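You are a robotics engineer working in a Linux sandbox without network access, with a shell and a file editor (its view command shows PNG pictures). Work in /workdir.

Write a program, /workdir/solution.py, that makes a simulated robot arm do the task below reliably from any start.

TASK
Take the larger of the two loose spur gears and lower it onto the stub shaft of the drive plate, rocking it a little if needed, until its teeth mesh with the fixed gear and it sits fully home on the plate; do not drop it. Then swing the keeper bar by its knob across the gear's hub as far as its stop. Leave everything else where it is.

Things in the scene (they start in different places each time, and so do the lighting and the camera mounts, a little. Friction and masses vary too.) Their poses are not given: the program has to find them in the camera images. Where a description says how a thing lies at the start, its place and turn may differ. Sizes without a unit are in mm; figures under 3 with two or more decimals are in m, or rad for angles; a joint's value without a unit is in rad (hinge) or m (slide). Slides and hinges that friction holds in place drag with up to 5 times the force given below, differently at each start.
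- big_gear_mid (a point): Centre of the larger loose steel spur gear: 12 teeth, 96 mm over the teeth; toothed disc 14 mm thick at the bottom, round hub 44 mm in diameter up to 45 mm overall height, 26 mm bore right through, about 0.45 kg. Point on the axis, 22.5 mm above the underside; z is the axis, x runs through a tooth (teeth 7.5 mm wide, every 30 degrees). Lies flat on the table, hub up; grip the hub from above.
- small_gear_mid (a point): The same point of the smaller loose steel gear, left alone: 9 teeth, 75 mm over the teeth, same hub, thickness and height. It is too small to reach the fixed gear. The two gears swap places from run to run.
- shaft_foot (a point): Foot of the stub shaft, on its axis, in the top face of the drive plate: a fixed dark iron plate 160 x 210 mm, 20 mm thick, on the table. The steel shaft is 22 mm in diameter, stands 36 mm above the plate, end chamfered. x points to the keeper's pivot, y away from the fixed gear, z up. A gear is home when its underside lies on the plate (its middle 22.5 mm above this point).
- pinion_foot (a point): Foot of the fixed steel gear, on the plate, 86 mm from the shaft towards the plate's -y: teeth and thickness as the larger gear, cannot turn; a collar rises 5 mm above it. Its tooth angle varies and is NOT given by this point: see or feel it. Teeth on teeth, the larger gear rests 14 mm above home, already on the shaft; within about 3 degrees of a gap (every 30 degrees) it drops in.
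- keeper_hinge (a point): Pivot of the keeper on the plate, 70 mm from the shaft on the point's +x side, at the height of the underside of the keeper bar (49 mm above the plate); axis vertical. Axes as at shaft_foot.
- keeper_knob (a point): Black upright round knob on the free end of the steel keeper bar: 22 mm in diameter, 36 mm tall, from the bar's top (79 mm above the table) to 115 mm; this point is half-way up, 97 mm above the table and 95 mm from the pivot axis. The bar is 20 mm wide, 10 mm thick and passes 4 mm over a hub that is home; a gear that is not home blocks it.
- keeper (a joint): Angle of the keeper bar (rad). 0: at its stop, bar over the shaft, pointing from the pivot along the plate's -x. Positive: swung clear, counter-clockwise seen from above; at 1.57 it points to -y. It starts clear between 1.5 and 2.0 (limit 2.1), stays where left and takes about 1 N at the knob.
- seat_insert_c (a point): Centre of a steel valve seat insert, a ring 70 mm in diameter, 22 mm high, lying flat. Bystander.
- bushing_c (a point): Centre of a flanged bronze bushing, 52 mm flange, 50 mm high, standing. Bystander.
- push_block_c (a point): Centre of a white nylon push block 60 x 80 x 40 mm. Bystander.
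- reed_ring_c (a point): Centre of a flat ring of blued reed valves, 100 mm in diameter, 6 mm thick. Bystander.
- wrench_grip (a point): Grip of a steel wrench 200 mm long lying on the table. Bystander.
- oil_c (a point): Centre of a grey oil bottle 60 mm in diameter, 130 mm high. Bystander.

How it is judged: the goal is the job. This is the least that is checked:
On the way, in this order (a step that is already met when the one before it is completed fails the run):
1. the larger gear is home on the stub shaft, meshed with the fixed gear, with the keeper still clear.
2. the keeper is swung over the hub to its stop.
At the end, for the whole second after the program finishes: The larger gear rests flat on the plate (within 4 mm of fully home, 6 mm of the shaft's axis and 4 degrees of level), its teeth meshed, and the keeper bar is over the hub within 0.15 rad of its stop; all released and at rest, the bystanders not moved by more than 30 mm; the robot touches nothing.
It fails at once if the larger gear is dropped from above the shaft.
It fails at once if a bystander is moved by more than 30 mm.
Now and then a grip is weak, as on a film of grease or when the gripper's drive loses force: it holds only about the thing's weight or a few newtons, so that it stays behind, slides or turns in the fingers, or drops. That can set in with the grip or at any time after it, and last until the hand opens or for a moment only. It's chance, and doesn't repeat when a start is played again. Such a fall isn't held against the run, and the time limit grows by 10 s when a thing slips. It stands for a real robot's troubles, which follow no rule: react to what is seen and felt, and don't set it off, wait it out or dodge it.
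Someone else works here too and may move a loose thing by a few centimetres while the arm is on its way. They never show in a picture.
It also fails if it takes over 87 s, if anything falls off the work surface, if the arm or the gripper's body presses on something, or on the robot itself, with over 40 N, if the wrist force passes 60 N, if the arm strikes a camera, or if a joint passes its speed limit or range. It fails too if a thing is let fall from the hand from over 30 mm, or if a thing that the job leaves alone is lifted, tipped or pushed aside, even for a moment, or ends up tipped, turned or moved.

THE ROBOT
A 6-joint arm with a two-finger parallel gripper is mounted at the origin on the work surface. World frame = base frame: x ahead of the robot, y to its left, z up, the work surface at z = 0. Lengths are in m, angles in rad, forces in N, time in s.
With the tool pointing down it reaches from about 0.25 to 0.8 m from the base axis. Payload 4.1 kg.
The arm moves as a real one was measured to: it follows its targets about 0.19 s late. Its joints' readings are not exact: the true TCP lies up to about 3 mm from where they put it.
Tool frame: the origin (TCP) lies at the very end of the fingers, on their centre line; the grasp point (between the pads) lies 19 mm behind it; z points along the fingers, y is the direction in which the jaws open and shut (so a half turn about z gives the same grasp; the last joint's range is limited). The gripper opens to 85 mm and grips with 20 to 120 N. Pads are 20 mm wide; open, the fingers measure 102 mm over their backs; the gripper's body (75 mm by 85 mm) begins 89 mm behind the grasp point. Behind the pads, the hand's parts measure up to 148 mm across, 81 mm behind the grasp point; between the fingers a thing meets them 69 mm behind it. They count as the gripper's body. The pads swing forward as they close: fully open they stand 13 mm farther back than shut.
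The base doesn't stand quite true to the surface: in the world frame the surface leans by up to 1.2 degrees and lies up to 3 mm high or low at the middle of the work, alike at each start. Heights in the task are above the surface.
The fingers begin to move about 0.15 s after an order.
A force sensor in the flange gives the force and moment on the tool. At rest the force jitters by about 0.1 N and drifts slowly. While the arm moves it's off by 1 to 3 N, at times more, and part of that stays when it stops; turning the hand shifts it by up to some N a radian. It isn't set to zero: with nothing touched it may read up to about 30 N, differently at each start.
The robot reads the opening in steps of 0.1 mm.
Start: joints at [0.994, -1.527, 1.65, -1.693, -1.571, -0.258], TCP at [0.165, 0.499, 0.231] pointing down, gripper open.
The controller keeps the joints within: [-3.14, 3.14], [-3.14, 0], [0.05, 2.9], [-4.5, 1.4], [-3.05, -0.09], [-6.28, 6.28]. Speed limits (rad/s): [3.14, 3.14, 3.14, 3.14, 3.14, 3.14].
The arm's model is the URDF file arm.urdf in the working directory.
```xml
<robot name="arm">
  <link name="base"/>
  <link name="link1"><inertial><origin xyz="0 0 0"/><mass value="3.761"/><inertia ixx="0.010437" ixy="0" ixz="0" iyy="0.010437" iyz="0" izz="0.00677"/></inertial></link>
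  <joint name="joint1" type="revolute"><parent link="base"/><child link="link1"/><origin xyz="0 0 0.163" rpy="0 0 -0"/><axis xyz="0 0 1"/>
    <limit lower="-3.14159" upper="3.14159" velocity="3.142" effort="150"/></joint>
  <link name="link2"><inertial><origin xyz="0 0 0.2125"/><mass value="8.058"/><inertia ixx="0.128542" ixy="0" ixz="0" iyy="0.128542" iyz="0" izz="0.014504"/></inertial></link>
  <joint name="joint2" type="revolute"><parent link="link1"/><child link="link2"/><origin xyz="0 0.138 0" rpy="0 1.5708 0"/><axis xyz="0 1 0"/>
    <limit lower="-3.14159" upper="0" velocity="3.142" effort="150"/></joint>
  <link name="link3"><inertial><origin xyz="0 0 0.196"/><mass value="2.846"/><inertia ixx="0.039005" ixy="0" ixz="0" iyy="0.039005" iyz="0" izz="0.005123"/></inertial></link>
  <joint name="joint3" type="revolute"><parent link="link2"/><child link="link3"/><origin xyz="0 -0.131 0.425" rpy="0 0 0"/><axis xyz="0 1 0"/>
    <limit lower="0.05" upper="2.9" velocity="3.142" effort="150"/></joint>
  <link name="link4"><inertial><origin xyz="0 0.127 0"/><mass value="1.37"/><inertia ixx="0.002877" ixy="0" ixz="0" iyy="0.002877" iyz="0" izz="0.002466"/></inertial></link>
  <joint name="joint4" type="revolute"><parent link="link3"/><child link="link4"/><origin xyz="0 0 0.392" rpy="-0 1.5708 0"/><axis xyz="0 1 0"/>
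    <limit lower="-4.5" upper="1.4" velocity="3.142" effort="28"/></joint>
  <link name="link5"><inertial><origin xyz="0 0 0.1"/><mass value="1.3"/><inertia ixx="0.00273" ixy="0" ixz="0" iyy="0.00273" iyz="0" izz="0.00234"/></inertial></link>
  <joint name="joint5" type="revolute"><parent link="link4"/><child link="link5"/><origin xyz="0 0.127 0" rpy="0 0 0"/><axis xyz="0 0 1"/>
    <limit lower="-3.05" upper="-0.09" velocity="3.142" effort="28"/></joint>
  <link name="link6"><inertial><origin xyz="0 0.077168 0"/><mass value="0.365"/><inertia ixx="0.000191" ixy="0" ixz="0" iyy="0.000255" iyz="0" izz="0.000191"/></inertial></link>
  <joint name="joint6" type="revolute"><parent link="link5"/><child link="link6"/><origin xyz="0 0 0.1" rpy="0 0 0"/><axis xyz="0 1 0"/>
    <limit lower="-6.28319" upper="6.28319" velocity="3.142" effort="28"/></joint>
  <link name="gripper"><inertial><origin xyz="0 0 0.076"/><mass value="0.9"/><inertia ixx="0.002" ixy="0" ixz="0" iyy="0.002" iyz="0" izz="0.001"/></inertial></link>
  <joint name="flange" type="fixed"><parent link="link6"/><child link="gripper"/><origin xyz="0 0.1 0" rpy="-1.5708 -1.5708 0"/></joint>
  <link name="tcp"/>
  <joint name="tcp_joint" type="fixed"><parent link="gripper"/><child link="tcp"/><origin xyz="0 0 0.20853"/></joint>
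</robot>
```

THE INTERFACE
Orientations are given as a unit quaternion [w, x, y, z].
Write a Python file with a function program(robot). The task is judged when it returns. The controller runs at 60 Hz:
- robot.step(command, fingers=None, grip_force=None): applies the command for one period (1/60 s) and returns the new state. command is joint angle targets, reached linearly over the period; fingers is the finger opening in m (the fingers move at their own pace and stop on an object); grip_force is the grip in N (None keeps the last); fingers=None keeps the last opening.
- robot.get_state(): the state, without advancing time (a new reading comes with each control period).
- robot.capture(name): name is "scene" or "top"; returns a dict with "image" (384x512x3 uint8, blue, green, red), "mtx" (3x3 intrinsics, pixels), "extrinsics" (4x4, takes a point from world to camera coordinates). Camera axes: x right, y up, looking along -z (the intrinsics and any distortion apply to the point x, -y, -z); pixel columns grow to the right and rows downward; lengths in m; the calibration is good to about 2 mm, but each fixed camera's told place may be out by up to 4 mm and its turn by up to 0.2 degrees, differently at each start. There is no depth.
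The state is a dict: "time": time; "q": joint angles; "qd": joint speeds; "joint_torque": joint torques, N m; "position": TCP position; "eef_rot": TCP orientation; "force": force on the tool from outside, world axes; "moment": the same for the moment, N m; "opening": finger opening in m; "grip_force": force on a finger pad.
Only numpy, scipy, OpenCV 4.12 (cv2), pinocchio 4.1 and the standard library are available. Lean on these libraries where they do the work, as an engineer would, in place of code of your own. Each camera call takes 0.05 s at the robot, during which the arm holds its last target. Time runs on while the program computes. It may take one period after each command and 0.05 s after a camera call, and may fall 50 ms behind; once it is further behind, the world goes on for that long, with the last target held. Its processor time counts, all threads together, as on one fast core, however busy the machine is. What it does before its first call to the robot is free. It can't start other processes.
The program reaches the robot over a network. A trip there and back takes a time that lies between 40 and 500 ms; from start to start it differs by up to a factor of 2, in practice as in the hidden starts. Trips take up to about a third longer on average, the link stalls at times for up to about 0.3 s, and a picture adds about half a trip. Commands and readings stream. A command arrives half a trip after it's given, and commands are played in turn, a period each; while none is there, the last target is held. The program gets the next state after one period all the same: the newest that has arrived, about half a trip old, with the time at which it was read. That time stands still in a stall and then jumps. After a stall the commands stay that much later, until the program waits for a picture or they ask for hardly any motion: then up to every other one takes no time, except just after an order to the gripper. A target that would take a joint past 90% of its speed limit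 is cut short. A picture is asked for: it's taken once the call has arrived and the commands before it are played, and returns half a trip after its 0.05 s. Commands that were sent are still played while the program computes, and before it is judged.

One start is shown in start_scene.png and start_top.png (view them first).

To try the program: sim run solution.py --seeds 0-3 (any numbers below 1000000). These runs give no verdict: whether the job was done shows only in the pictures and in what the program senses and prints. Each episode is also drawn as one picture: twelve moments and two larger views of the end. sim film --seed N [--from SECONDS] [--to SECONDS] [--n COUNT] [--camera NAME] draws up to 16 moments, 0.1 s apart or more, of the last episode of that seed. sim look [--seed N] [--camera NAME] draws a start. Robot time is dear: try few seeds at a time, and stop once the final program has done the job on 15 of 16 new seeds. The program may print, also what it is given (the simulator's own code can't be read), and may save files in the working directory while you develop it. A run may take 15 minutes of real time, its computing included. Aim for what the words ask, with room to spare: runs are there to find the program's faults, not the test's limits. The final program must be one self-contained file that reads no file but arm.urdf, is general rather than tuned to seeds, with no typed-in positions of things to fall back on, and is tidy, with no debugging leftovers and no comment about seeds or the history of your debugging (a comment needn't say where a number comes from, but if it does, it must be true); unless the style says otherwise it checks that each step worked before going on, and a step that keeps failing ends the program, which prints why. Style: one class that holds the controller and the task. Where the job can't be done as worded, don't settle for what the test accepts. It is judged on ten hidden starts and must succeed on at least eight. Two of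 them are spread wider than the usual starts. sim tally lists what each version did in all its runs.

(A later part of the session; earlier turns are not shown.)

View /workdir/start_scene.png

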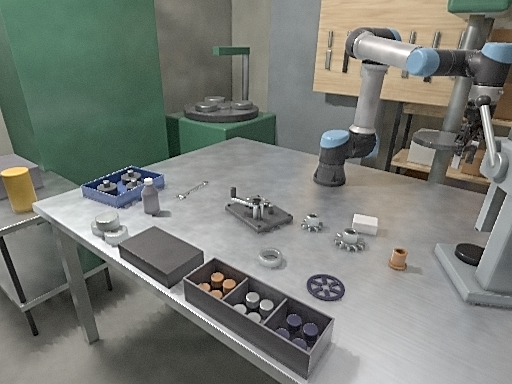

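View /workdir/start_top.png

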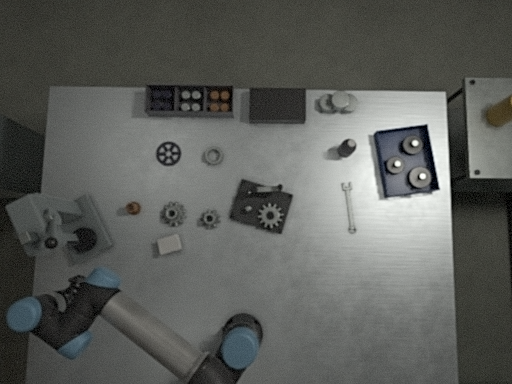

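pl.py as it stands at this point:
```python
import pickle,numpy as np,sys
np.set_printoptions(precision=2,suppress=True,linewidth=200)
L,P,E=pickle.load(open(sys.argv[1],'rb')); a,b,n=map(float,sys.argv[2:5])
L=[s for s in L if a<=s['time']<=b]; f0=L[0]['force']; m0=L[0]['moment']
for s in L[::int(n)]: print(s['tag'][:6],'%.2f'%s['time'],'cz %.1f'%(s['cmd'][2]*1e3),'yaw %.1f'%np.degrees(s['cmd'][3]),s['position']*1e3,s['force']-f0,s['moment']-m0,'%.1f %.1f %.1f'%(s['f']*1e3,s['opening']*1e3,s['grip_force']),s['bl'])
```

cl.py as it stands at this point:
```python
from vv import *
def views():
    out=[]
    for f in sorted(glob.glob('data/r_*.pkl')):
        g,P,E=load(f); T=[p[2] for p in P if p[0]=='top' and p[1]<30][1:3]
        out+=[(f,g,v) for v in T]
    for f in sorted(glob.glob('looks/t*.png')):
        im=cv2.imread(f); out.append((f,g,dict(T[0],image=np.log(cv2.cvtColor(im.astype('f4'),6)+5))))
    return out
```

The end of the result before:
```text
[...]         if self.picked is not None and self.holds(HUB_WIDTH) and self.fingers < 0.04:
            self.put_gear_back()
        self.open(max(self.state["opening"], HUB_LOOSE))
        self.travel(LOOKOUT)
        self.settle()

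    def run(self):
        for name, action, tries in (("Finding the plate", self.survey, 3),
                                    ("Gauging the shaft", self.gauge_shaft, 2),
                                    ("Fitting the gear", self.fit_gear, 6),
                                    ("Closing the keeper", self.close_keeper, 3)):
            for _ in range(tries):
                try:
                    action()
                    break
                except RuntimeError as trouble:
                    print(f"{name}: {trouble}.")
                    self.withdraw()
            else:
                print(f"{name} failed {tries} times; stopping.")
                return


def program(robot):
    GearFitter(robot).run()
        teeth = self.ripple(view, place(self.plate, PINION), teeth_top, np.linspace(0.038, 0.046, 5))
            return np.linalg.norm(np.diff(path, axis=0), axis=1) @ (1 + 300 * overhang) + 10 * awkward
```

```bash
cd /workdir; python3 pl.py data/r_75451_4339.pkl 44.3 62.9 16; python3 - <<'E'
from cl import *
import builtins
K=[];D=[]
for f,g,v in views():
    if 'looks' not in f: continue
    g.find_plate(v)
    def mx(*a,**k):
        r=builtins.max(*a,**k)
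        if 'key' in k: K.append(k['key'](r))
        return r
    S.max=mx; g.find_keeper(v); del S.max
    c,_=g.find_gear(v); D.append(g.sample(v,c+.018*S.unit(np.arange(0,6.28,.1)),.045).min()-g.sample(v,c+.005*S.unit(np.arange(0,6.28,.5)),.045).mean())
print(np.sort(K)[:5],np.sort(D)[:5])
E
```

```text
 44.31 cz 47.3 yaw 86.0 [ 432.8  -179.13   46.92] [0. 0. 0.] [0. 0. 0.] 54.0 53.9 0.2 0
 44.57 cz 47.3 yaw 86.0 [ 432.79 -179.14   47.3 ] [-0.02 -0.18  0.07] [-0.03  0.01 -0.  ] 32.0 53.9 0.1 0
 44.84 cz 47.6 yaw 86.0 [ 433.51 -177.19   47.65] [-0.82 21.37 19.95] [ 6.65  0.24 -0.1 ] 32.0 45.3 17.3 0
 45.11 cz 54.3 yaw 86.0 [ 432.82 -177.37   49.94] [ 0.37 11.4   0.7 ] [ 3.58 -0.07 -0.05] 32.0 44.2 19.6 0
 45.38 cz 54.3 yaw 86.0 [ 432.52 -178.12   53.41] [ 0.75  5.78 -4.83] [ 1.93 -0.18 -0.02] 32.0 43.2 20.4 0
 45.64 cz 54.3 yaw 86.0 [ 432.52 -178.14   53.69] [ 0.95  5.52 -4.8 ] [ 1.85 -0.19 -0.01] 32.0 43.2 20.4 0
 45.91 cz 54.3 yaw 86.0 [ 432.51 -178.14   53.71] [ 0.87  5.56 -4.82] [ 1.86 -0.2  -0.01] 32.0 43.2 20.4 0
sink_g 46.17 cz 54.3 yaw 86.0 [ 432.51 -178.16   53.72] [ 0.8   5.58 -4.8 ] [ 1.87 -0.19 -0.  ] 32.0 43.2 20.4 0
sink_g 46.44 cz 54.3 yaw 86.0 [ 432.51 -178.15   53.71] [ 0.76  5.79 -4.74] [ 1.85 -0.18 -0.01] 32.0 43.2 20.4 0
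sink_g 46.71 cz 54.3 yaw 86.0 [ 432.51 -178.13   53.71] [ 0.78  5.44 -4.93] [ 1.87 -0.18 -0.  ] 32.0 43.2 20.4 0
sink_g 46.98 cz 54.3 yaw 86.0 [ 432.5  -178.14   53.71] [ 0.81  5.52 -4.73] [ 1.85 -0.18  0.  ] 32.0 43.2 20.4 0
sink_g 47.24 cz 54.3 yaw 86.0 [ 432.51 -178.14   53.72] [ 0.94  5.48 -4.68] [ 1.87 -0.2  -0.02] 32.0 43.2 20.4 0
sink_g 47.51 cz 51.8 yaw 86.0 [ 432.6  -178.17   53.4 ] [ 0.45  6.36 -2.43] [ 2.06 -0.12 -0.01] 32.0 43.2 20.5 0
 47.77 cz 53.7 yaw 87.4 [ 433.14 -178.1    51.78] [-0.01 11.46  9.74] [ 3.3   0.06 -0.11] 32.0 43.2 24.2 0
 48.04 cz 54.4 yaw 91.0 [ 432.49 -178.14   53.15] [ 0.54  5.23 -4.56] [ 1.86 -0.07 -0.  ] 32.0 43.2 20.4 0
 48.31 cz 54.4 yaw 91.0 [ 432.46 -178.2    53.72] [-0.14  4.81 -4.3 ] [ 1.78 -0.01 -0.02] 32.0 43.2 20.5 0
 48.58 cz 54.4 yaw 91.0 [ 432.46 -178.19   53.77] [-0.    5.11 -4.37] [ 1.75 -0.02 -0.  ] 32.0 43.2 20.5 0
 48.84 cz 54.4 yaw 91.0 [ 432.47 -178.19   53.77] [-0.23  5.15 -4.29] [ 1.75 -0.02 -0.02] 32.0 43.2 20.5 0
sink_g 49.11 cz 54.4 yaw 91.0 [ 432.47 -178.2    53.77] [-0.22  5.05 -4.32] [ 1.74 -0.02 -0.03] 32.0 43.2 20.5 0
sink_g 49.37 cz 54.4 yaw 91.0 [ 432.46 -178.19   53.77] [ 0.06  4.96 -4.31] [ 1.75 -0.01 -0.02] 32.0 43.2 20.5 0
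sink_g 49.64 cz 54.4 yaw 91.0 [ 432.48 -178.2    53.78] [-0.12  4.87 -4.41] [ 1.74 -0.02 -0.03] 32.0 43.2 20.5 0
sink_g 49.91 cz 54.4 yaw 91.0 [ 432.46 -178.18   53.76] [-0.03  4.98 -4.35] [ 1.75 -0.02 -0.02] 32.0 43.2 20.5 0
sink_g 50.17 cz 54.4 yaw 91.0 [ 432.47 -178.19   53.76] [-0.13  5.07 -4.32] [ 1.74 -0.02  0.  ] 32.0 43.2 20.5 0
sink_g 50.43 cz 52.0 yaw 91.0 [ 432.54 -178.21   53.58] [-0.17  5.76 -2.3 ] [ 1.92  0.07 -0.03] 32.0 43.2 20.5 0
 50.71 cz 53.4 yaw 90.4 [ 433.07 -178.13   51.69] [-0.96 11.87 13.07] [ 3.58  0.31 -0.12] 32.0 43.2 24.6 0
 50.98 cz 54.3 yaw 81.5 [ 432.55 -178.12   52.76] [ 0.05  5.57 -3.73] [ 1.96  0.02 -0.01] 32.0 43.2 20.5 0
 51.24 cz 54.3 yaw 81.0 [ 432.54 -178.1    53.59] [ 1.01  6.24 -4.8 ] [ 2.03 -0.19  0.03] 32.0 43.2 20.3 0
 51.51 cz 54.3 yaw 81.0 [ 432.53 -178.08   53.71] [ 0.62  6.48 -4.21] [ 2.05 -0.23  0.03] 32.0 43.2 20.3 0
 51.77 cz 54.3 yaw 81.0 [ 432.54 -178.09   53.71] [ 0.79  6.53 -4.14] [ 2.06 -0.22  0.03] 32.0 43.2 20.3 0
 52.04 cz 54.3 yaw 81.0 [ 432.53 -178.08   53.71] [ 0.71  6.44 -4.47] [ 2.04 -0.23  0.01] 32.0 43.2 20.3 0
sink_g 52.31 cz 54.3 yaw 81.0 [ 432.52 -178.08   53.7 ] [ 0.66  6.36 -4.45] [ 2.06 -0.24  0.04] 32.0 43.2 20.3 0
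sink_g 52.58 cz 54.3 yaw 81.0 [ 432.53 -178.08   53.7 ] [ 0.86  6.46 -4.25] [ 2.05 -0.22  0.03] 32.0 43.2 20.3 0
sink_g 52.84 cz 54.3 yaw 81.0 [ 432.54 -178.09   53.71] [ 0.74  6.48 -4.3 ] [ 2.05 -0.22  0.03] 32.0 43.2 20.3 0
sink_g 53.10 cz 54.3 yaw 81.0 [ 432.54 -178.09   53.72] [ 0.64  6.63 -4.38] [ 2.03 -0.23  0.03] 32.0 43.2 20.3 0
sink_g 53.38 cz 53.8 yaw 81.0 [ 432.54 -178.08   53.72] [ 0.68  6.62 -4.44] [ 2.04 -0.23  0.02] 32.0 43.2 20.3 0
sink_g 53.64 cz 50.8 yaw 81.0 [ 432.66 -178.18   52.79] [ 0.76  6.44 -1.9 ] [ 2.06 -0.31  0.02] 32.0 43.2 20.4 0
 53.91 cz 54.2 yaw 77.0 [ 432.95 -178.14   52.24] [1.51 7.93 0.46] [ 2.38 -0.48  0.04] 32.0 43.2 21.5 0
 54.17 cz 54.4 yaw 76.0 [ 432.6  -178.11   53.52] [ 1.26  6.69 -4.3 ] [ 2.01 -0.44  0.02] 32.0 43.1 20.5 0
 54.44 cz 54.4 yaw 76.0 [ 432.61 -178.11   53.79] [ 1.63  6.42 -4.67] [ 1.95 -0.49  0.04] 32.0 43.1 20.5 0
 54.71 cz 54.4 yaw 76.0 [ 432.62 -178.13   53.82] [ 1.35  6.46 -4.56] [ 1.95 -0.47  0.04] 32.0 43.1 20.5 0
 54.98 cz 54.4 yaw 76.0 [ 432.62 -178.12   53.82] [ 1.5   6.35 -4.65] [ 1.96 -0.48  0.04] 32.0 43.1 20.5 0
sink_g 55.23 cz 54.4 yaw 76.0 [ 432.62 -178.12   53.82] [ 1.56  6.53 -4.37] [ 1.95 -0.47  0.04] 32.0 43.1 20.5 0
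sink_g 55.51 cz 54.4 yaw 76.0 [ 432.62 -178.12   53.82] [ 1.81  6.61 -4.81] [ 1.96 -0.48  0.02] 32.0 43.1 20.5 0
sink_g 55.77 cz 54.4 yaw 76.0 [ 432.62 -178.12   53.83] [ 1.64  6.5  -4.74] [ 1.95 -0.48  0.03] 32.0 43.1 20.5 0
sink_g 56.03 cz 54.4 yaw 76.0 [ 432.61 -178.13   53.82] [ 1.68  6.36 -4.69] [ 1.95 -0.49  0.03] 32.0 43.1 20.5 0
sink_g 56.31 cz 54.4 yaw 76.0 [ 432.63 -178.12   53.83] [ 1.53  6.56 -4.6 ] [ 1.94 -0.49  0.03] 32.0 43.1 20.5 0
sink_g 56.58 cz 52.0 yaw 76.0 [ 432.71 -178.16   53.61] [ 1.39  6.77 -2.24] [ 2.08 -0.47  0.03] 32.0 43.1 20.6 0
 56.84 cz 53.1 yaw 76.1 [ 433.03 -178.2    51.56] [ 0.78 10.66  7.94] [ 2.95 -0.14 -0.04] 32.0 43.1 23.3 0
 57.11 cz 53.6 yaw 87.0 [ 432.28 -178.05   51.99] [-2.21  6.41 -3.45] [ 2.08  0.77 -0.26] 32.0 43.1 20.4 0
 57.38 cz 54.1 yaw 95.9 [ 432.97 -178.64   53.4 ] [ 5.8   2.71 -3.92] [ 0.94 -1.49 -0.88] 32.0 42.8 22.5 0
 57.64 cz 54.1 yaw 96.0 [ 432.95 -178.66   53.81] [ 3.02  1.96 -3.17] [ 0.92 -0.9  -0.87] 32.0 42.8 22.1 0
 57.90 cz 54.1 yaw 96.0 [ 432.91 -178.66   53.81] [ 3.82  2.32 -3.29] [ 0.93 -1.01 -0.9 ] 32.0 42.8 21.7 0
 58.17 cz 54.1 yaw 88.9 [ 432.91 -178.67   53.81] [ 3.59  2.04 -3.58] [ 0.88 -1.06 -0.54] 32.0 42.8 21.8 0
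 58.44 cz 54.1 yaw 86.0 [ 432.9  -178.99   53.91] [ 2.71 -0.46 -3.4 ] [-0.03 -0.87 -0.  ] 32.0 42.8 22.0 0
 58.71 cz 54.1 yaw 86.0 [ 432.89 -179.01   53.92] [ 2.48 -0.35 -3.89] [-0.08 -0.85  0.06] 32.0 42.8 22.0 0
 58.98 cz 54.1 yaw 86.0 [ 432.89 -179.01   53.91] [ 2.19 -0.31 -3.89] [-0.07 -0.85  0.1 ] 54.0 42.8 22.0 0
touch_ 59.24 cz 54.1 yaw 86.0 [ 432.8  -179.17   54.05] [-0.08 -0.62  0.39] [-0.09  0.02  0.  ] 54.0 53.9 0.0 0
touch_ 59.51 cz 52.3 yaw 86.0 [ 432.81 -179.18   53.74] [-0.05 -0.46  0.51] [-0.1   0.01 -0.  ] 54.0 53.9 0.0 0
touch_ 59.77 cz 50.4 yaw 86.0 [ 432.79 -179.18   52.1 ] [ 0.03 -0.39  0.58] [-0.1   0.01  0.01] 54.0 53.9 0.0 0
touch_ 60.04 cz 48.6 yaw 86.0 [ 432.8  -179.18   50.25] [ 0.18 -0.46  0.86] [-0.09 -0.    0.  ] 54.0 53.9 0.0 0
touch_ 60.31 cz 46.7 yaw 86.0 [ 432.8  -179.19   48.39] [ 0.21 -0.27  1.13] [-0.07 -0.    0.  ] 54.0 53.9 0.0 0
touch_ 60.58 cz 44.8 yaw 86.0 [ 432.8  -179.18   46.51] [ 0.05 -0.3   0.94] [-0.1   0.02 -0.  ] 54.0 53.9 0.0 0
touch_ 60.84 cz 43.0 yaw 86.0 [ 432.81 -179.18   44.65] [ 0.14 -0.55  1.13] [-0.06  0.02  0.01] 54.0 53.9 0.0 0
touch_ 61.11 cz 41.1 yaw 86.0 [ 432.8  -179.18   42.78] [ 0.36 -0.33  1.05] [-0.08  0.    0.01] 54.0 53.9 0.0 0
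touch_ 61.38 cz 39.2 yaw 86.0 [ 432.81 -179.18   40.92] [-0.15 -0.76  1.05] [-0.08  0.01  0.02] 54.0 53.9 0.0 0
touch_ 61.64 cz 37.4 yaw 86.0 [ 432.81 -179.18   39.05] [ 0.3  -0.39  1.02] [-0.1   0.   -0.01] 54.0 53.9 0.0 0
touch_ 61.91 cz 35.5 yaw 86.0 [ 432.81 -179.18   37.18] [-0.11 -0.61  0.97] [-0.09  0.01  0.01] 54.0 53.9 0.0 0
touch_ 62.17 cz 33.6 yaw 86.0 [ 432.79 -179.18   35.31] [ 0.21 -0.62  0.62] [-0.09  0.01 -0.01] 54.0 53.9 0.0 0
touch_ 62.44 cz 31.8 yaw 86.0 [ 432.8  -179.19   33.44] [-0.08 -0.58  0.75] [-0.09 -0.01 -0.01] 54.0 53.9 0.0 0
touch_ 62.70 cz 29.9 yaw 86.0 [ 432.8  -179.18   31.63] [ 0.17 -0.18  0.94] [-0.07 -0.   -0.01] 54.0 53.9 0.0 0
[0.546 0.683 0.803 0.925 0.934] [0.412 0.553 0.568 0.569 0.584]
```

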